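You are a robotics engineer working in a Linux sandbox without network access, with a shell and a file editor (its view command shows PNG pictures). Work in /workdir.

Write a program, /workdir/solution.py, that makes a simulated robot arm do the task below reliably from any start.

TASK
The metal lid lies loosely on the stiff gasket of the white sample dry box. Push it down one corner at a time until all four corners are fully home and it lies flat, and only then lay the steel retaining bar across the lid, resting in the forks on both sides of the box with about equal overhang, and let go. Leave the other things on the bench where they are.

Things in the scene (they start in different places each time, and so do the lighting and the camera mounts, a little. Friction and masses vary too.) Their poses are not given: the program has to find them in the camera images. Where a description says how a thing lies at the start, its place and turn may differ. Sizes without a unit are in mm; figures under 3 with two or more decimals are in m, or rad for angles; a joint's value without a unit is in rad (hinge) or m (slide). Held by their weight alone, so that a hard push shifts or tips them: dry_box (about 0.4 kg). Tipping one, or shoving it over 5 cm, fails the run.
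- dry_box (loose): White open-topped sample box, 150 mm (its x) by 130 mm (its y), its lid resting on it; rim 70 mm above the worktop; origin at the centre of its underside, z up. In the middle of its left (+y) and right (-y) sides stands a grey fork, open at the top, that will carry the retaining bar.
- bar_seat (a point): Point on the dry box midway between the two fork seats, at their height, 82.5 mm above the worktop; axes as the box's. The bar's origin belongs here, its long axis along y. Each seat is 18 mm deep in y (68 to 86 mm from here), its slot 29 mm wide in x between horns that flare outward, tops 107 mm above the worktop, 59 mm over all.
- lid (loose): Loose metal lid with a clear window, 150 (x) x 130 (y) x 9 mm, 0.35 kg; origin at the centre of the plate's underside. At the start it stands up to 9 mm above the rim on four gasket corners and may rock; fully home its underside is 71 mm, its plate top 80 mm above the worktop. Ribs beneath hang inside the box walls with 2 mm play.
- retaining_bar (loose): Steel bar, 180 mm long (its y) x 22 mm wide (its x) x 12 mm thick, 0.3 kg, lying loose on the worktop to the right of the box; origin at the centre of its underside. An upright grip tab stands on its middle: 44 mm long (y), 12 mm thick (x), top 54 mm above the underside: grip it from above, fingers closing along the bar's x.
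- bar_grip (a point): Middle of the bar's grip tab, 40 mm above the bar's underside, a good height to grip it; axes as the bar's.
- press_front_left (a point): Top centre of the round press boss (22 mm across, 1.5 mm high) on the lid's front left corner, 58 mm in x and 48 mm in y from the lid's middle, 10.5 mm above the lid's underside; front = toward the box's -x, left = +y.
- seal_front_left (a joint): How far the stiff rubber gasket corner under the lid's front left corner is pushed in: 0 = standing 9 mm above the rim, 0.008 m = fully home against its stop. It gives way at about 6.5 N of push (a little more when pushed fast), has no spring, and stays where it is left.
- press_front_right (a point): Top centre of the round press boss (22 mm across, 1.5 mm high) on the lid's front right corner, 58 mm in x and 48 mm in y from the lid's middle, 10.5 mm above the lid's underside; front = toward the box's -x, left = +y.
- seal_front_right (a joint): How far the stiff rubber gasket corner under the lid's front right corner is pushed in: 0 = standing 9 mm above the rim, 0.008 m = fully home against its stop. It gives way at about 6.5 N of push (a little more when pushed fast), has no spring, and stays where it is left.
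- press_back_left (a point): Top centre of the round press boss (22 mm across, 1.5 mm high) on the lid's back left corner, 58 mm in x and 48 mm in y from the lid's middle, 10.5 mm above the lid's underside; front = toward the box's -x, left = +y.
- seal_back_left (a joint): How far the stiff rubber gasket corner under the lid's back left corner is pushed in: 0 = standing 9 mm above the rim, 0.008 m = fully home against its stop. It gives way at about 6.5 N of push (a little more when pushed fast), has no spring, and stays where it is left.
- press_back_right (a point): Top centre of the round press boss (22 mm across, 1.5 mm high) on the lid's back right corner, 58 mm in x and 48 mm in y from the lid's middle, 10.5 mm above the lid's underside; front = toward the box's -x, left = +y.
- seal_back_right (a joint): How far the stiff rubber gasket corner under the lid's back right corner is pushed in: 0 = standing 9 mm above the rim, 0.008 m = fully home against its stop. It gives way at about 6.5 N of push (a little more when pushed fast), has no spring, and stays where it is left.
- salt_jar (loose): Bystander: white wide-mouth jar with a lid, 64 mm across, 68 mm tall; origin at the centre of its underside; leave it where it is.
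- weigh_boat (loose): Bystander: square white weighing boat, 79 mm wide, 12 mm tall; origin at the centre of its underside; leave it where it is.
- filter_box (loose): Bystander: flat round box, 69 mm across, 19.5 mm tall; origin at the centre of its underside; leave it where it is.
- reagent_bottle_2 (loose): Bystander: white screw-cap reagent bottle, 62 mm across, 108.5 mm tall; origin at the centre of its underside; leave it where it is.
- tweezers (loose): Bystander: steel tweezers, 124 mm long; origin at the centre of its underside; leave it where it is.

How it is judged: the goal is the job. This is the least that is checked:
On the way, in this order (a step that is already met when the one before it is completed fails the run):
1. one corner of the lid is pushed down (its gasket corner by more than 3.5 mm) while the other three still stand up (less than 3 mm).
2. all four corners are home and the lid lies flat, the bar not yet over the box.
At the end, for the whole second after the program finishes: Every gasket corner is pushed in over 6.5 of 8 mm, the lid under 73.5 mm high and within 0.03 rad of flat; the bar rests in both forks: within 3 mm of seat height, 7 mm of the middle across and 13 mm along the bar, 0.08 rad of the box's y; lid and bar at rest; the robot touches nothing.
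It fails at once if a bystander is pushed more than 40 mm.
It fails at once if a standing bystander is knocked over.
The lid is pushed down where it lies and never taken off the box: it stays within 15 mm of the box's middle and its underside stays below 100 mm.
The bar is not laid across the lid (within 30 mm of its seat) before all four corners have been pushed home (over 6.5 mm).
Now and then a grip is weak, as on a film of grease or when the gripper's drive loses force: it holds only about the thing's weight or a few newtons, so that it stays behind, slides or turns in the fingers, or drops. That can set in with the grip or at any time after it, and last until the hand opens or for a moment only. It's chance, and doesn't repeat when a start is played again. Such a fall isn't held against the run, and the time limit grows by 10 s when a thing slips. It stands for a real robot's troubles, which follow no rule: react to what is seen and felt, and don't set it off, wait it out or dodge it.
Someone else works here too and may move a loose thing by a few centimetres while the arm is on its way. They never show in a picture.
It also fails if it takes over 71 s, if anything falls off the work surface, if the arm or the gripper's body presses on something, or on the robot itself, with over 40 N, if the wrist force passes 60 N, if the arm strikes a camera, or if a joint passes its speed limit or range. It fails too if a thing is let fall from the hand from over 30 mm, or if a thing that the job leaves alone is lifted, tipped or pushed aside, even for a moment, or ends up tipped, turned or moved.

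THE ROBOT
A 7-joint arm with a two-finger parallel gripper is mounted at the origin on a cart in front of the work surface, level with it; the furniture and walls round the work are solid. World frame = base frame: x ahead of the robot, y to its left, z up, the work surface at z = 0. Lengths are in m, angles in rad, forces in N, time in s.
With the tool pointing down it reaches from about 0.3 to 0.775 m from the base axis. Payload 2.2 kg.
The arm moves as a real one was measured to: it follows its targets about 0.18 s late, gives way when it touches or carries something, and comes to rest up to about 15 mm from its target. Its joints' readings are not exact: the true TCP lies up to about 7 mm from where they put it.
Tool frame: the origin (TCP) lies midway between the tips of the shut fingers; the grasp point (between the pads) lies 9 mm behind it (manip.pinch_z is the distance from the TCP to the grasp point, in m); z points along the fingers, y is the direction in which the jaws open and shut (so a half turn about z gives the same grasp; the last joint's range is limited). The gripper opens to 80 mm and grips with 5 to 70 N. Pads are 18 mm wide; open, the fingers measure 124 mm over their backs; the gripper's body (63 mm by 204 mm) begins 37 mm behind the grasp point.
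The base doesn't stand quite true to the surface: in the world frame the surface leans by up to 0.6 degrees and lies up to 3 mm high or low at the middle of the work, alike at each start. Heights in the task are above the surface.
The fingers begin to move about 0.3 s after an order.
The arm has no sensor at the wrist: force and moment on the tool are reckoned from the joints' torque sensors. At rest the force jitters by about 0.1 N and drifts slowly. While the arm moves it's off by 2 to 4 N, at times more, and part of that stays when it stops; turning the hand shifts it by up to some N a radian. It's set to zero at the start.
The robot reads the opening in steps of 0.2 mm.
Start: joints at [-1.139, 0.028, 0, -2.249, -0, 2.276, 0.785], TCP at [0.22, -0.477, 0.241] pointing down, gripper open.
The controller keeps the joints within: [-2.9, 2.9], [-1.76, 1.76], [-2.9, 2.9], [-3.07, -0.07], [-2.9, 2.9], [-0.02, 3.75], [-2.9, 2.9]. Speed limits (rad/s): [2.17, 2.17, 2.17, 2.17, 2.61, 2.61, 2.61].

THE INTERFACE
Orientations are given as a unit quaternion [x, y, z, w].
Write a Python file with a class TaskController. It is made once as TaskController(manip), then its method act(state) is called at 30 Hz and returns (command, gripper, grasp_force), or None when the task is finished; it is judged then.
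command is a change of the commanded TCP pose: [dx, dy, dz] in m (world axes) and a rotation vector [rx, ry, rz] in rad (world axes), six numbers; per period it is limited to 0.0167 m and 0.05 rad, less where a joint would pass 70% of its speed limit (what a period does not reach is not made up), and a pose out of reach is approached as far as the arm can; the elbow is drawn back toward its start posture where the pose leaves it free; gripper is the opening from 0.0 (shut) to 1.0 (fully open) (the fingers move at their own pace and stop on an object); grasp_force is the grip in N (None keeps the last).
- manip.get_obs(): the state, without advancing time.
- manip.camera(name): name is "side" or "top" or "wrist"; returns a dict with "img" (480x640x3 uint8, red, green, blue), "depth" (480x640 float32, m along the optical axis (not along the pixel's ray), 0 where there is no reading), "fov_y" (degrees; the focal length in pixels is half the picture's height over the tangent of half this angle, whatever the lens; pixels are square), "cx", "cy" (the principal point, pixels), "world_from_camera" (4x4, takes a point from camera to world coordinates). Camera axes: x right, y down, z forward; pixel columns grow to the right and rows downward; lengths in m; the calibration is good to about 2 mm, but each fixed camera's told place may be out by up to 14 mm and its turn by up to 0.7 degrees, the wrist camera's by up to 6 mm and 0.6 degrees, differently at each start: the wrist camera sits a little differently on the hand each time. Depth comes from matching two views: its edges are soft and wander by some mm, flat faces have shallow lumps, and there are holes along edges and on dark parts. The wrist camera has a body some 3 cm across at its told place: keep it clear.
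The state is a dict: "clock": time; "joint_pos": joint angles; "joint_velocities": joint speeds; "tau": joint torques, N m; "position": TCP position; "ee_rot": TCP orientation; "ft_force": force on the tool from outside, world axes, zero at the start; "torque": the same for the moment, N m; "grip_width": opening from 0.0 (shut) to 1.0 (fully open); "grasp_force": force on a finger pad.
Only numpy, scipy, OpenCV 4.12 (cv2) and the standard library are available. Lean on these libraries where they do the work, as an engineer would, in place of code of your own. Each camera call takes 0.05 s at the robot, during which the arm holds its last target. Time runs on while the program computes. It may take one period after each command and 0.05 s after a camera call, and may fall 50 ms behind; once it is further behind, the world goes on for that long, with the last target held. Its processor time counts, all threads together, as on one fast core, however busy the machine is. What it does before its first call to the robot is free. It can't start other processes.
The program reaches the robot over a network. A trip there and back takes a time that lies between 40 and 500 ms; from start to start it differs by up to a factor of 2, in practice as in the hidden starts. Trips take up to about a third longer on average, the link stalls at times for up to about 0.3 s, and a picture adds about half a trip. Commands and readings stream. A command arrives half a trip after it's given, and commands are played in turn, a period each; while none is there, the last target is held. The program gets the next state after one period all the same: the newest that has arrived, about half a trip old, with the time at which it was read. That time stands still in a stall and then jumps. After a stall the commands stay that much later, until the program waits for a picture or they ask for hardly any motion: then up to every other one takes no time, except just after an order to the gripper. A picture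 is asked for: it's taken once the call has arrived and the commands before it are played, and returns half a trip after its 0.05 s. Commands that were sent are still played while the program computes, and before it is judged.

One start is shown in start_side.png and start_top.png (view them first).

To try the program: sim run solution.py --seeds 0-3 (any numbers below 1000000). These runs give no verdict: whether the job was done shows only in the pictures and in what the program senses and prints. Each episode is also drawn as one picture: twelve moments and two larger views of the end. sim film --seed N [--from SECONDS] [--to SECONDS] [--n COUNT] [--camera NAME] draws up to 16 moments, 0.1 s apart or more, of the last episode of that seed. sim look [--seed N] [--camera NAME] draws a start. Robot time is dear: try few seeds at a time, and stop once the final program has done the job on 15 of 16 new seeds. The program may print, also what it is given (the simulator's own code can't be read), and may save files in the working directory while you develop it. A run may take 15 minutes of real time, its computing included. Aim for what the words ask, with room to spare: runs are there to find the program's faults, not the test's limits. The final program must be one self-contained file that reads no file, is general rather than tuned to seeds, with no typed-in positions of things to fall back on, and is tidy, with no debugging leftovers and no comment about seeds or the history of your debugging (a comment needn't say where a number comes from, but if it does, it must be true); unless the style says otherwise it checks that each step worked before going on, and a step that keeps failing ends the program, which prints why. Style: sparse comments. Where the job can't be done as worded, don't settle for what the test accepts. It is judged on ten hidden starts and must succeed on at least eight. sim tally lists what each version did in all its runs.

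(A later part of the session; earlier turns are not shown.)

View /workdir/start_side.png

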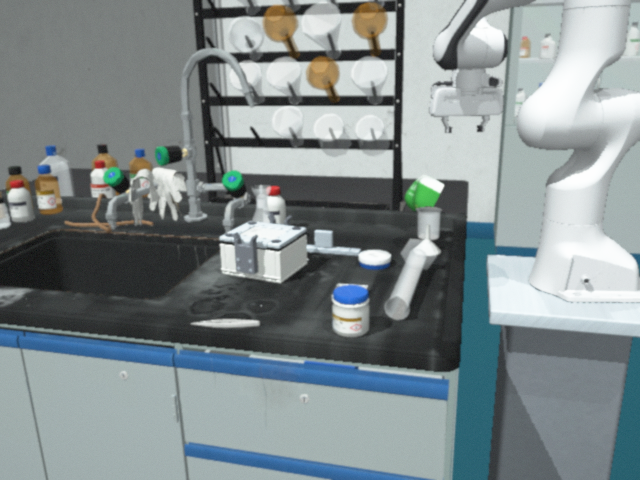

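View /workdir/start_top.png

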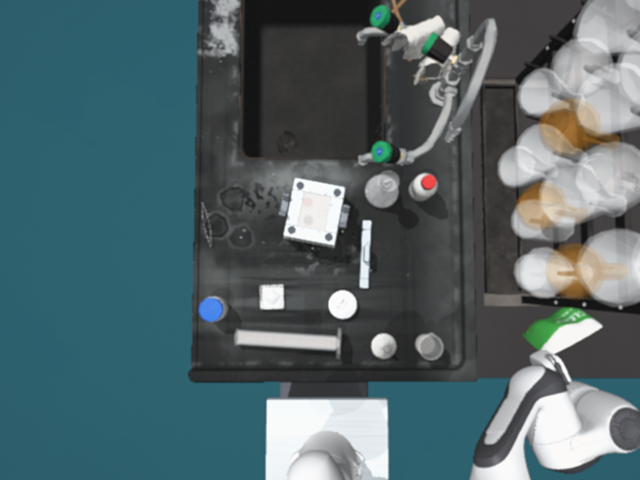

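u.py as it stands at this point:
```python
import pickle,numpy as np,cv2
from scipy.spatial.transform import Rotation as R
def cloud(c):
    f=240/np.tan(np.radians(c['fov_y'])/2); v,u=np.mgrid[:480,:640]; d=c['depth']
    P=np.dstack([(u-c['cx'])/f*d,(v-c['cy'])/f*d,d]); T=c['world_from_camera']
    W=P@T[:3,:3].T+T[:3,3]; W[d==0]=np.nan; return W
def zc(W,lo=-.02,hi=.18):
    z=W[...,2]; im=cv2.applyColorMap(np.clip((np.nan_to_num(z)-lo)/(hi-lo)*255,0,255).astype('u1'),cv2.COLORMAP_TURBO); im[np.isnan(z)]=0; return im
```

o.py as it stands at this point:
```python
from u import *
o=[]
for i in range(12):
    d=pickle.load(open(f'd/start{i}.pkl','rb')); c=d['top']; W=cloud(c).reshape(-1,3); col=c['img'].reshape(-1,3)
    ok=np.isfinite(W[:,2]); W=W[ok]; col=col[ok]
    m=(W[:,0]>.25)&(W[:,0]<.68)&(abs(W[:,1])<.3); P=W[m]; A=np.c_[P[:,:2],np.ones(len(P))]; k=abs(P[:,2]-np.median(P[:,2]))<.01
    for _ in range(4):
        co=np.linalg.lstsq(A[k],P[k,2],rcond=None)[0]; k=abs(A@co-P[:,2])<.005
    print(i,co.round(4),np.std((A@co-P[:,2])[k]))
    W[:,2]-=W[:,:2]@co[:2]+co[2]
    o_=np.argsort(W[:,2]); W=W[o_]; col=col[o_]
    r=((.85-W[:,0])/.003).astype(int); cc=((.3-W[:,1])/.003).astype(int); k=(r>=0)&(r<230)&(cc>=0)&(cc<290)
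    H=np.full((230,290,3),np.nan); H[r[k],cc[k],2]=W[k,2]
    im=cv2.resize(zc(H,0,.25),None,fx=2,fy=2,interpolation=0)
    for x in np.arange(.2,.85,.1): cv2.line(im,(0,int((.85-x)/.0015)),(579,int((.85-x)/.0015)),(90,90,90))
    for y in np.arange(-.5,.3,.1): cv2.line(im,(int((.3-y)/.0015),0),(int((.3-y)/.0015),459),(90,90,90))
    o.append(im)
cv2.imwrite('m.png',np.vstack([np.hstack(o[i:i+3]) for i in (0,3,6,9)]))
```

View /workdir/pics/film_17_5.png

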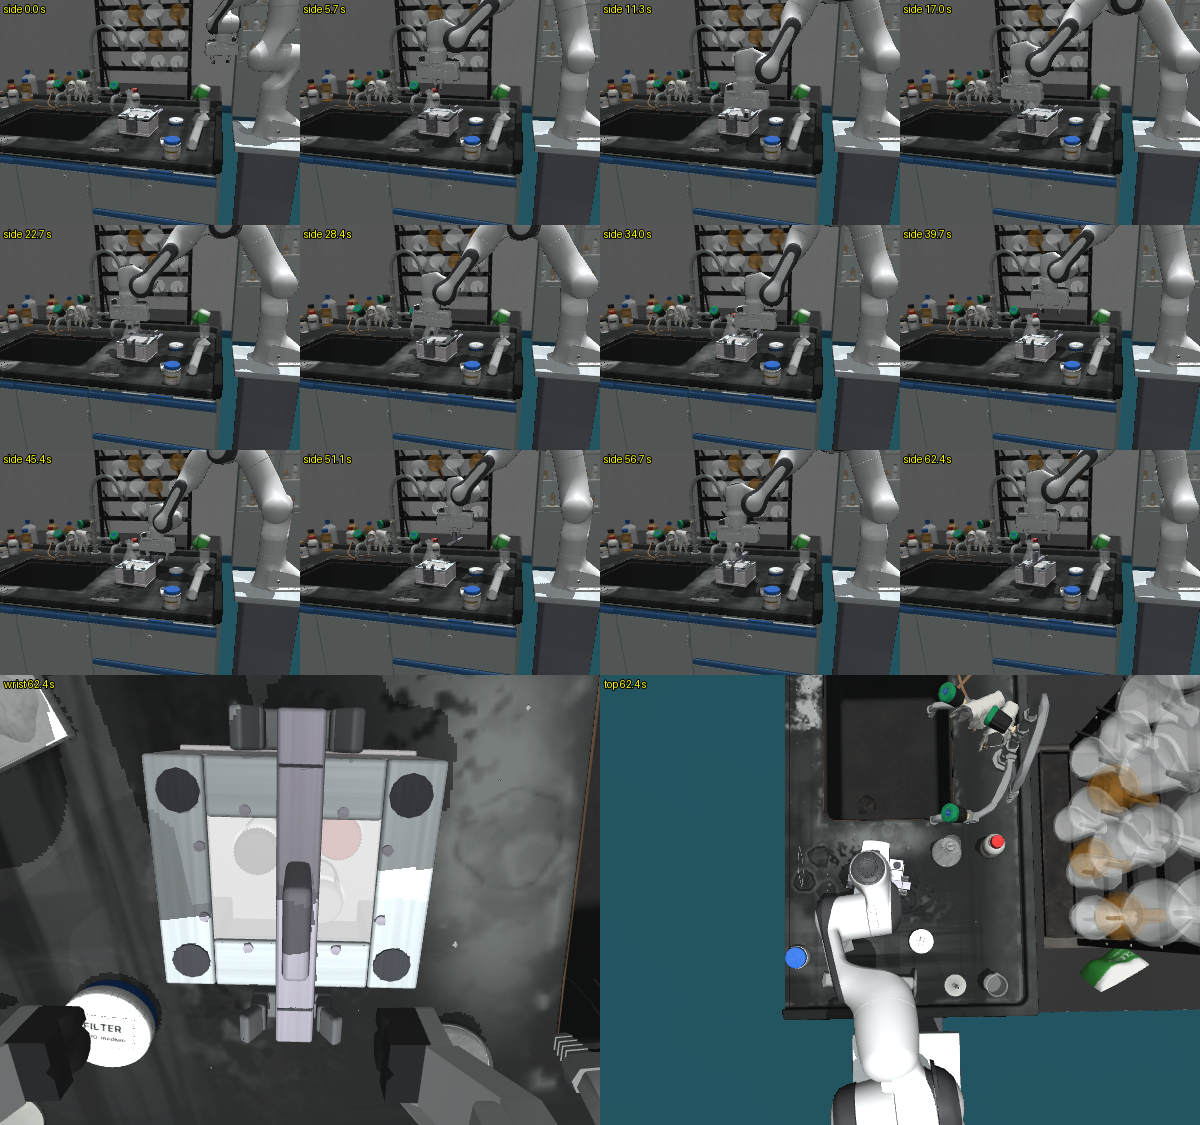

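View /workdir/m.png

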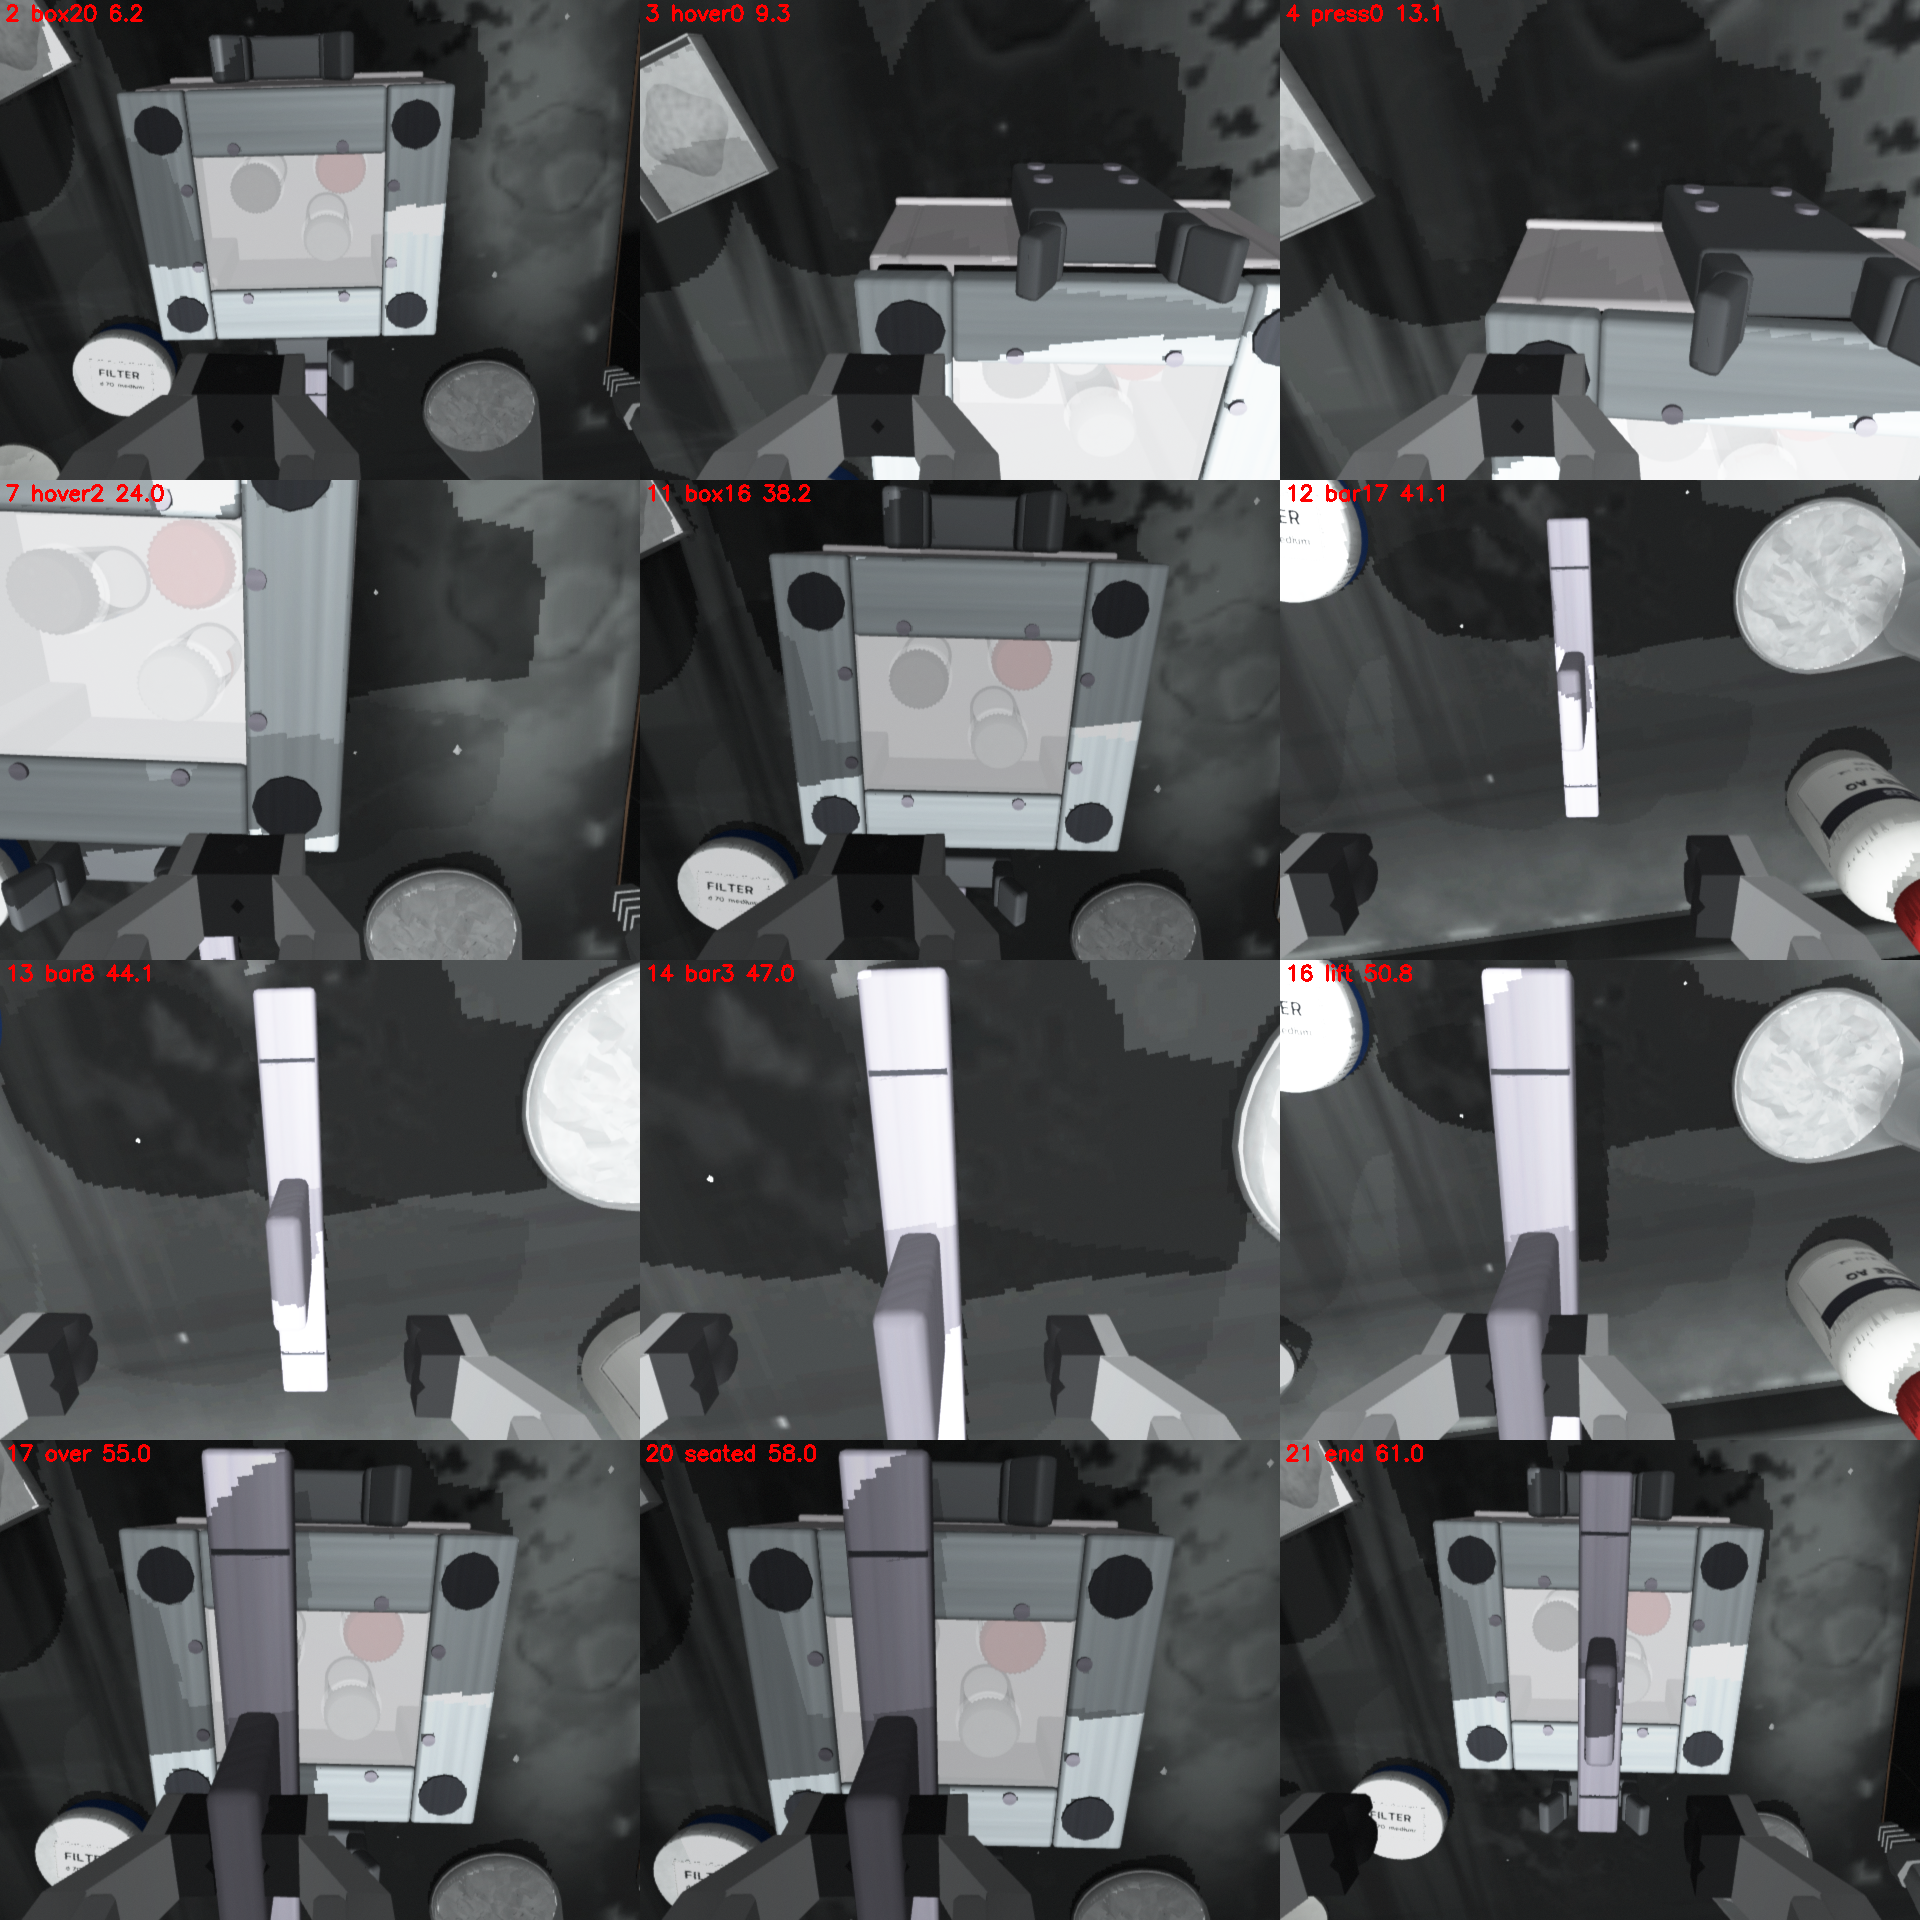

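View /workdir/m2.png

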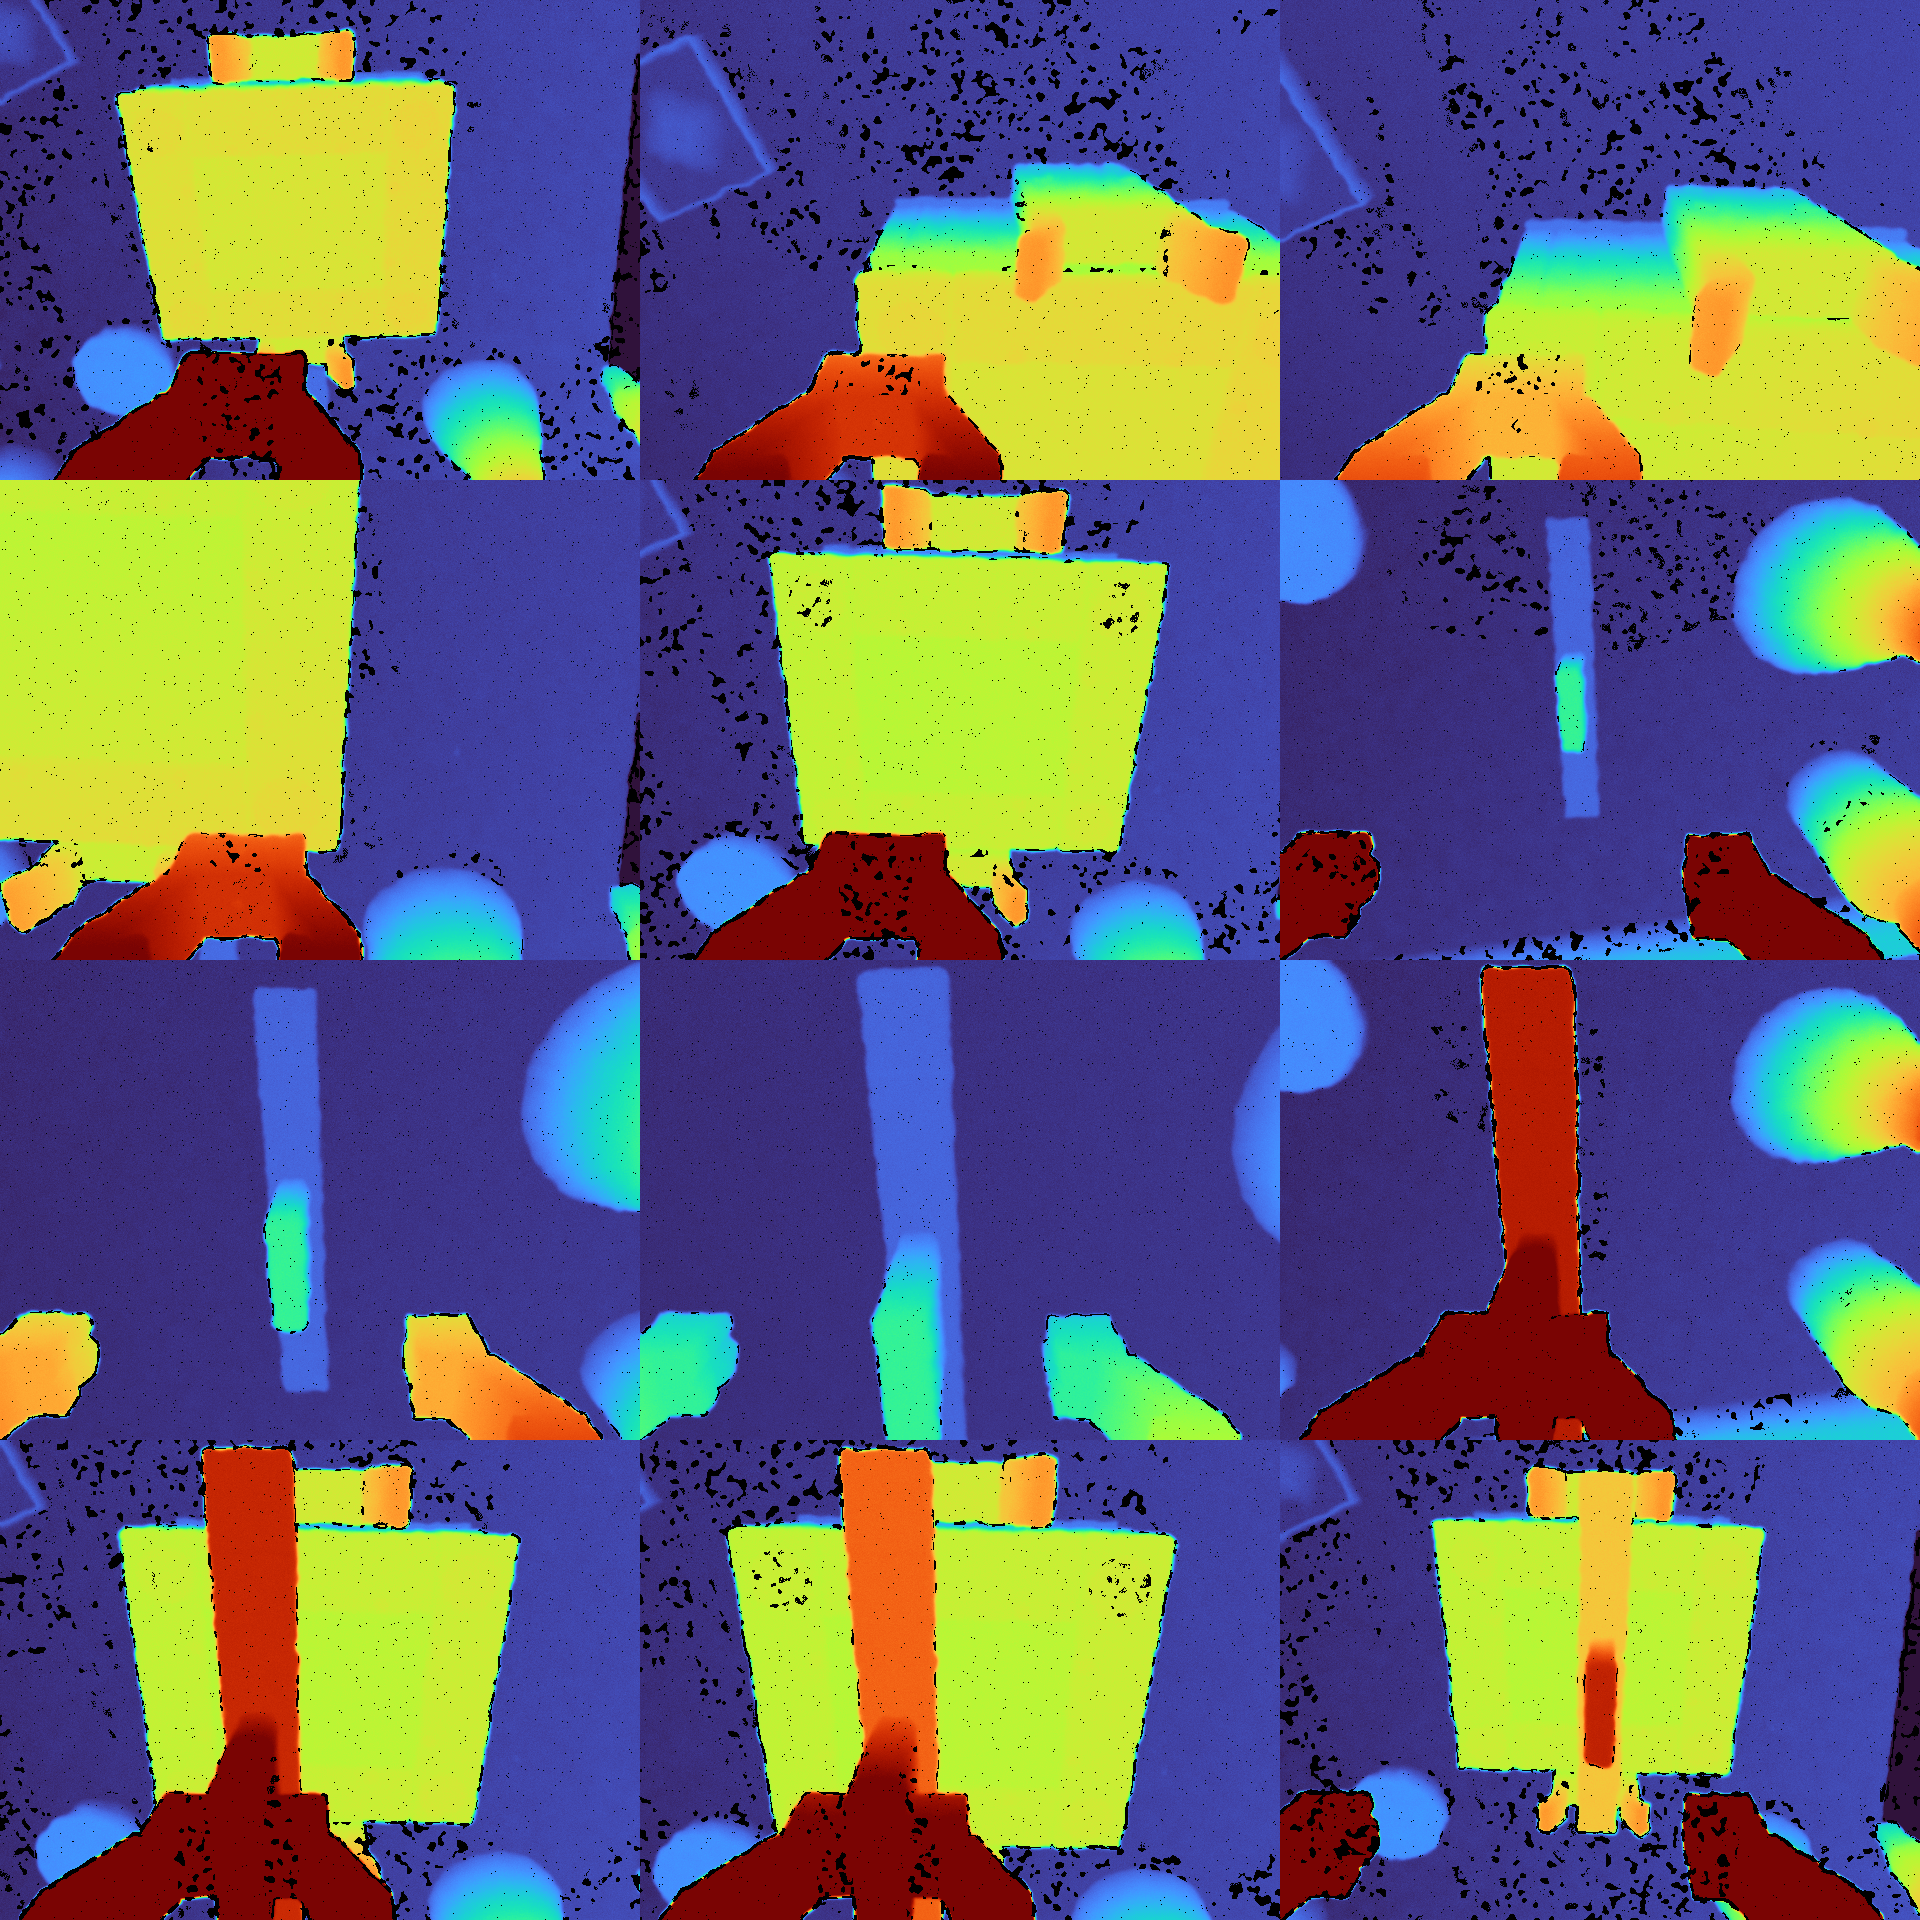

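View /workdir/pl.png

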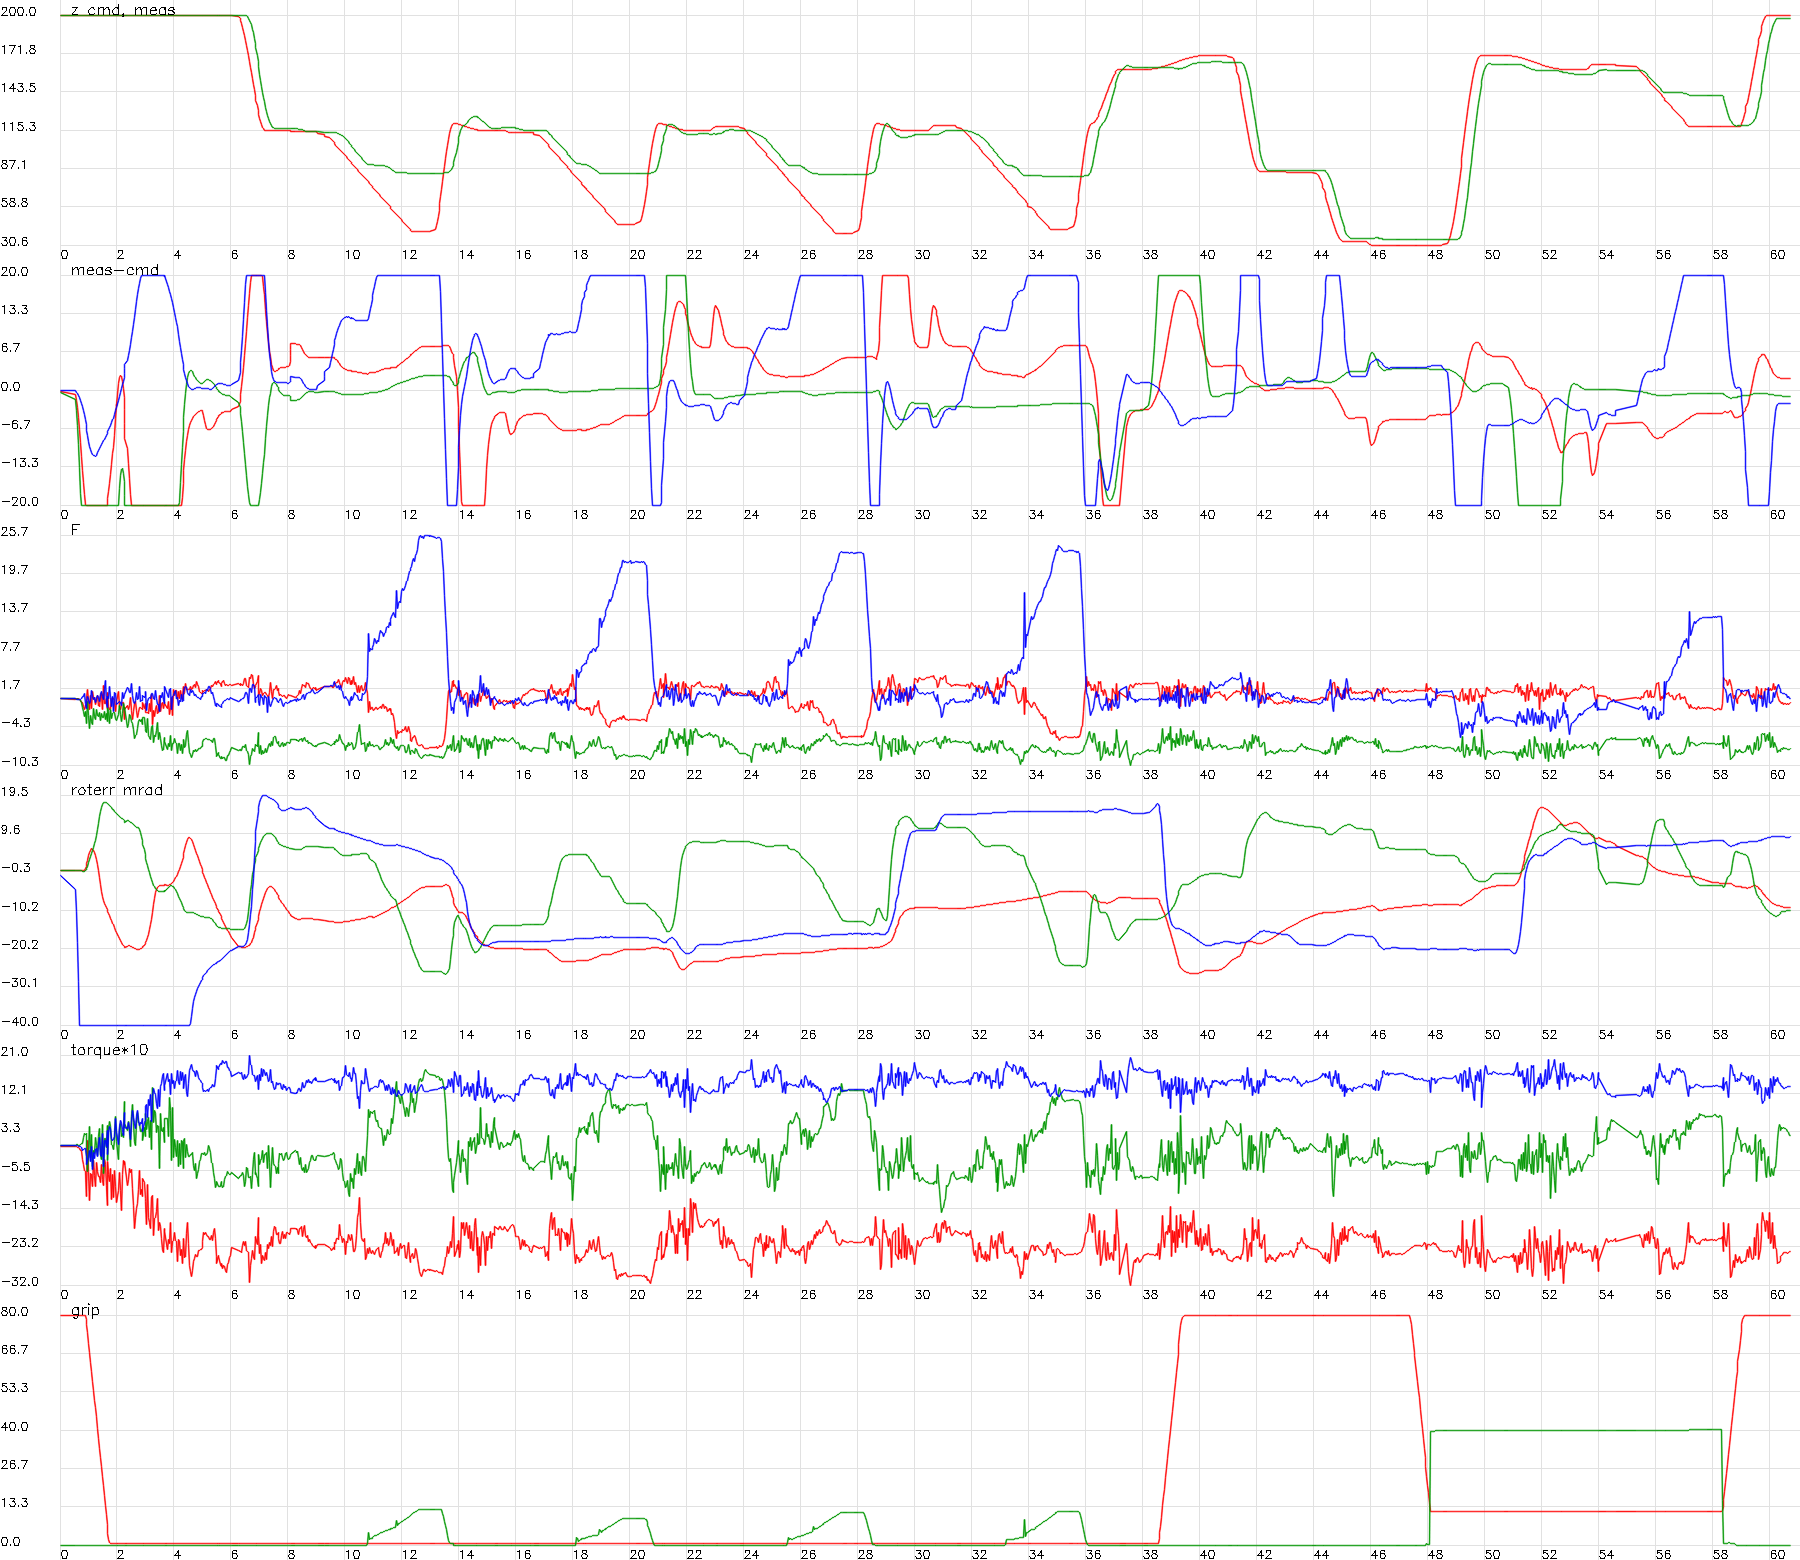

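```bash
cd /workdir; cat > f.py <<'E'
from u import *
def tool(c,st):
    W=cloud(c); Rm=R.from_quat(st['ee_rot']).as_matrix(); return (W-st['position'])@Rm
o=[]
S=[(d['wrist'],d['st']) for d in [pickle.load(open(f'd/start{i}.pkl','rb')) for i in range(12)]]
for e in (580,538):
    log,pics=pickle.load(open(f'd/e{e}.pkl','rb')); S+= [pics[1][1:],pics[2][1:],pics[12][1:]]
for c,st in S:
    P=tool(c,st).reshape(-1,3); P=P[(P[:,2]<.015)&(abs(P[:,0])<.03)]*1e3
    im=np.zeros((250,900,3),'u1')
    def put(a,b,ox,oy): 
        u=(a*4+ox).astype(int);v=(b*4+oy).astype(int);k=(u>=0)&(u<900)&(v>=0)&(v<250); np.add.at(im,(v[k],u[k]),25) if 0 else None; h=np.zeros((250,900));np.add.at(h,(v[k],u[k]),50); im[:]=np.maximum(im,np.clip(h,0,255)[...,None])
    put(P[:,1],P[:,2],300,190); k=(abs(abs(P[:,1])-st['grip_width']*40)<12); put(P[k,0],P[k,2],750,190)
    cv2.line(im,(0,190),(900,190),(0,0,255))
    for u in (140,300,460,750,786): cv2.line(im,(u,0),(u,250),(0,0,255))
    o.append(im)
cv2.imwrite('m.png',np.vstack([np.hstack(o[i:i+2]) for i in (0,2,4,6,12,14,16)]))
for e in (580,538):
  log,pics=pickle.load(open(f'd/e{e}.pkl','rb'))
  for t,c,st in pics:
    if t not in('box20','box16','end','over','bar17'): continue
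    P=cloud(c).reshape(-1,3); P=P[np.isfinite(P[:,2])]; A=np.c_[P[:,:2]-st['position'][:2],np.ones(len(P))]; k=abs(P[:,2])<.012
    for _ in range(4): co=np.linalg.lstsq(A[k],P[k,2],rcond=None)[0]; k=abs(A@co-P[:,2])<.002
    h=(P[:,2]-A@co)*1e3; hi,ed=np.histogram(h,np.arange(5,150,.25)); pk=[(ed[i]+.125,hi[i]) for i in range(2,len(hi)-2) if hi[i]==hi[i-2:i+3].max() and hi[i]>300]
    print(e,t,(co*1e3).round(1),h[k].std().round(2),[(float(a),int(b)) for a,b in pk])
  print([ (t,(st['position']*1e3).round(1)) for t,c,st in pics if 'press' in t]); print(np.round(pics[-1][2]['joint_pos'],2),np.round(pics[2][2]['joint_pos'],2))
E
python3 f.py
```

View /workdir/m.png

```text
580 box20 [16.  -3.9 -1.3] 0.72 [(22.875, 818), (84.625, 3884), (87.625, 6125)]
580 box16 [15.3 -3.1 -1.2] 0.69 [(23.125, 860), (77.125, 5237), (79.875, 8584)]
580 bar17 [ 9.5 -8.8 -3.1] 0.68 [(11.875, 1162), (23.125, 1068), (53.625, 316)]
580 over [15.8 -3.3 -1.2] 0.69 [(22.875, 551), (77.125, 3272), (79.875, 6758), (135.125, 2986)]
580 end [15.6 -4.1 -1.2] 0.72 [(22.875, 640), (77.125, 2595), (79.875, 5191), (94.375, 1577), (136.625, 344)]
[('press0', array([532.8, 129.8,  83.3])), ('press1', array([643.5, 111. ,  83. ])), ('press2', array([629.2,  15.8,  82.4])), ('press3', array([516.4,  31.4,  81. ]))]
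[ 0.1   0.25  0.02 -2.07 -0.02  2.33 -0.52] [-0.03  0.25  0.16 -2.08 -0.08  2.33 -0.45]
538 box20 [20.2 -3.6  3.5] 0.73 [(5.625, 326), (6.375, 325), (7.125, 313), (22.875, 911), (84.375, 3867), (87.625, 6089)]
538 box16 [19.9 -2.4  3.4] 0.69 [(23.125, 1277), (76.875, 5446), (79.875, 8888)]
538 bar17 [ 10.7 -12.4   1. ] 0.69 [(5.625, 361), (7.375, 327), (8.125, 348), (12.125, 1381), (17.375, 313), (18.125, 308), (34.875, 1014)]
538 over [20.4 -2.5  3.5] 0.69 [(23.125, 1163), (76.875, 3056), (79.875, 7010), (135.125, 3238)]
538 end [20.2 -3.4  3.5] 0.72 [(5.625, 306), (6.875, 302), (22.875, 949), (76.875, 2583), (79.875, 5516), (94.625, 1786), (136.375, 431)]
[('press0', array([471.6, 134.9,  83. ])), ('press1', array([586.7, 154.4,  83.3])), ('press2', array([600.9,  60.1,  82.3])), ('press3', array([485. ,  39.4,  81.3]))]
[ 0.15  0.16  0.03 -2.21 -0.03  2.38 -0.74] [ 0.02  0.15  0.16 -2.21 -0.05  2.36 -0.71]
```

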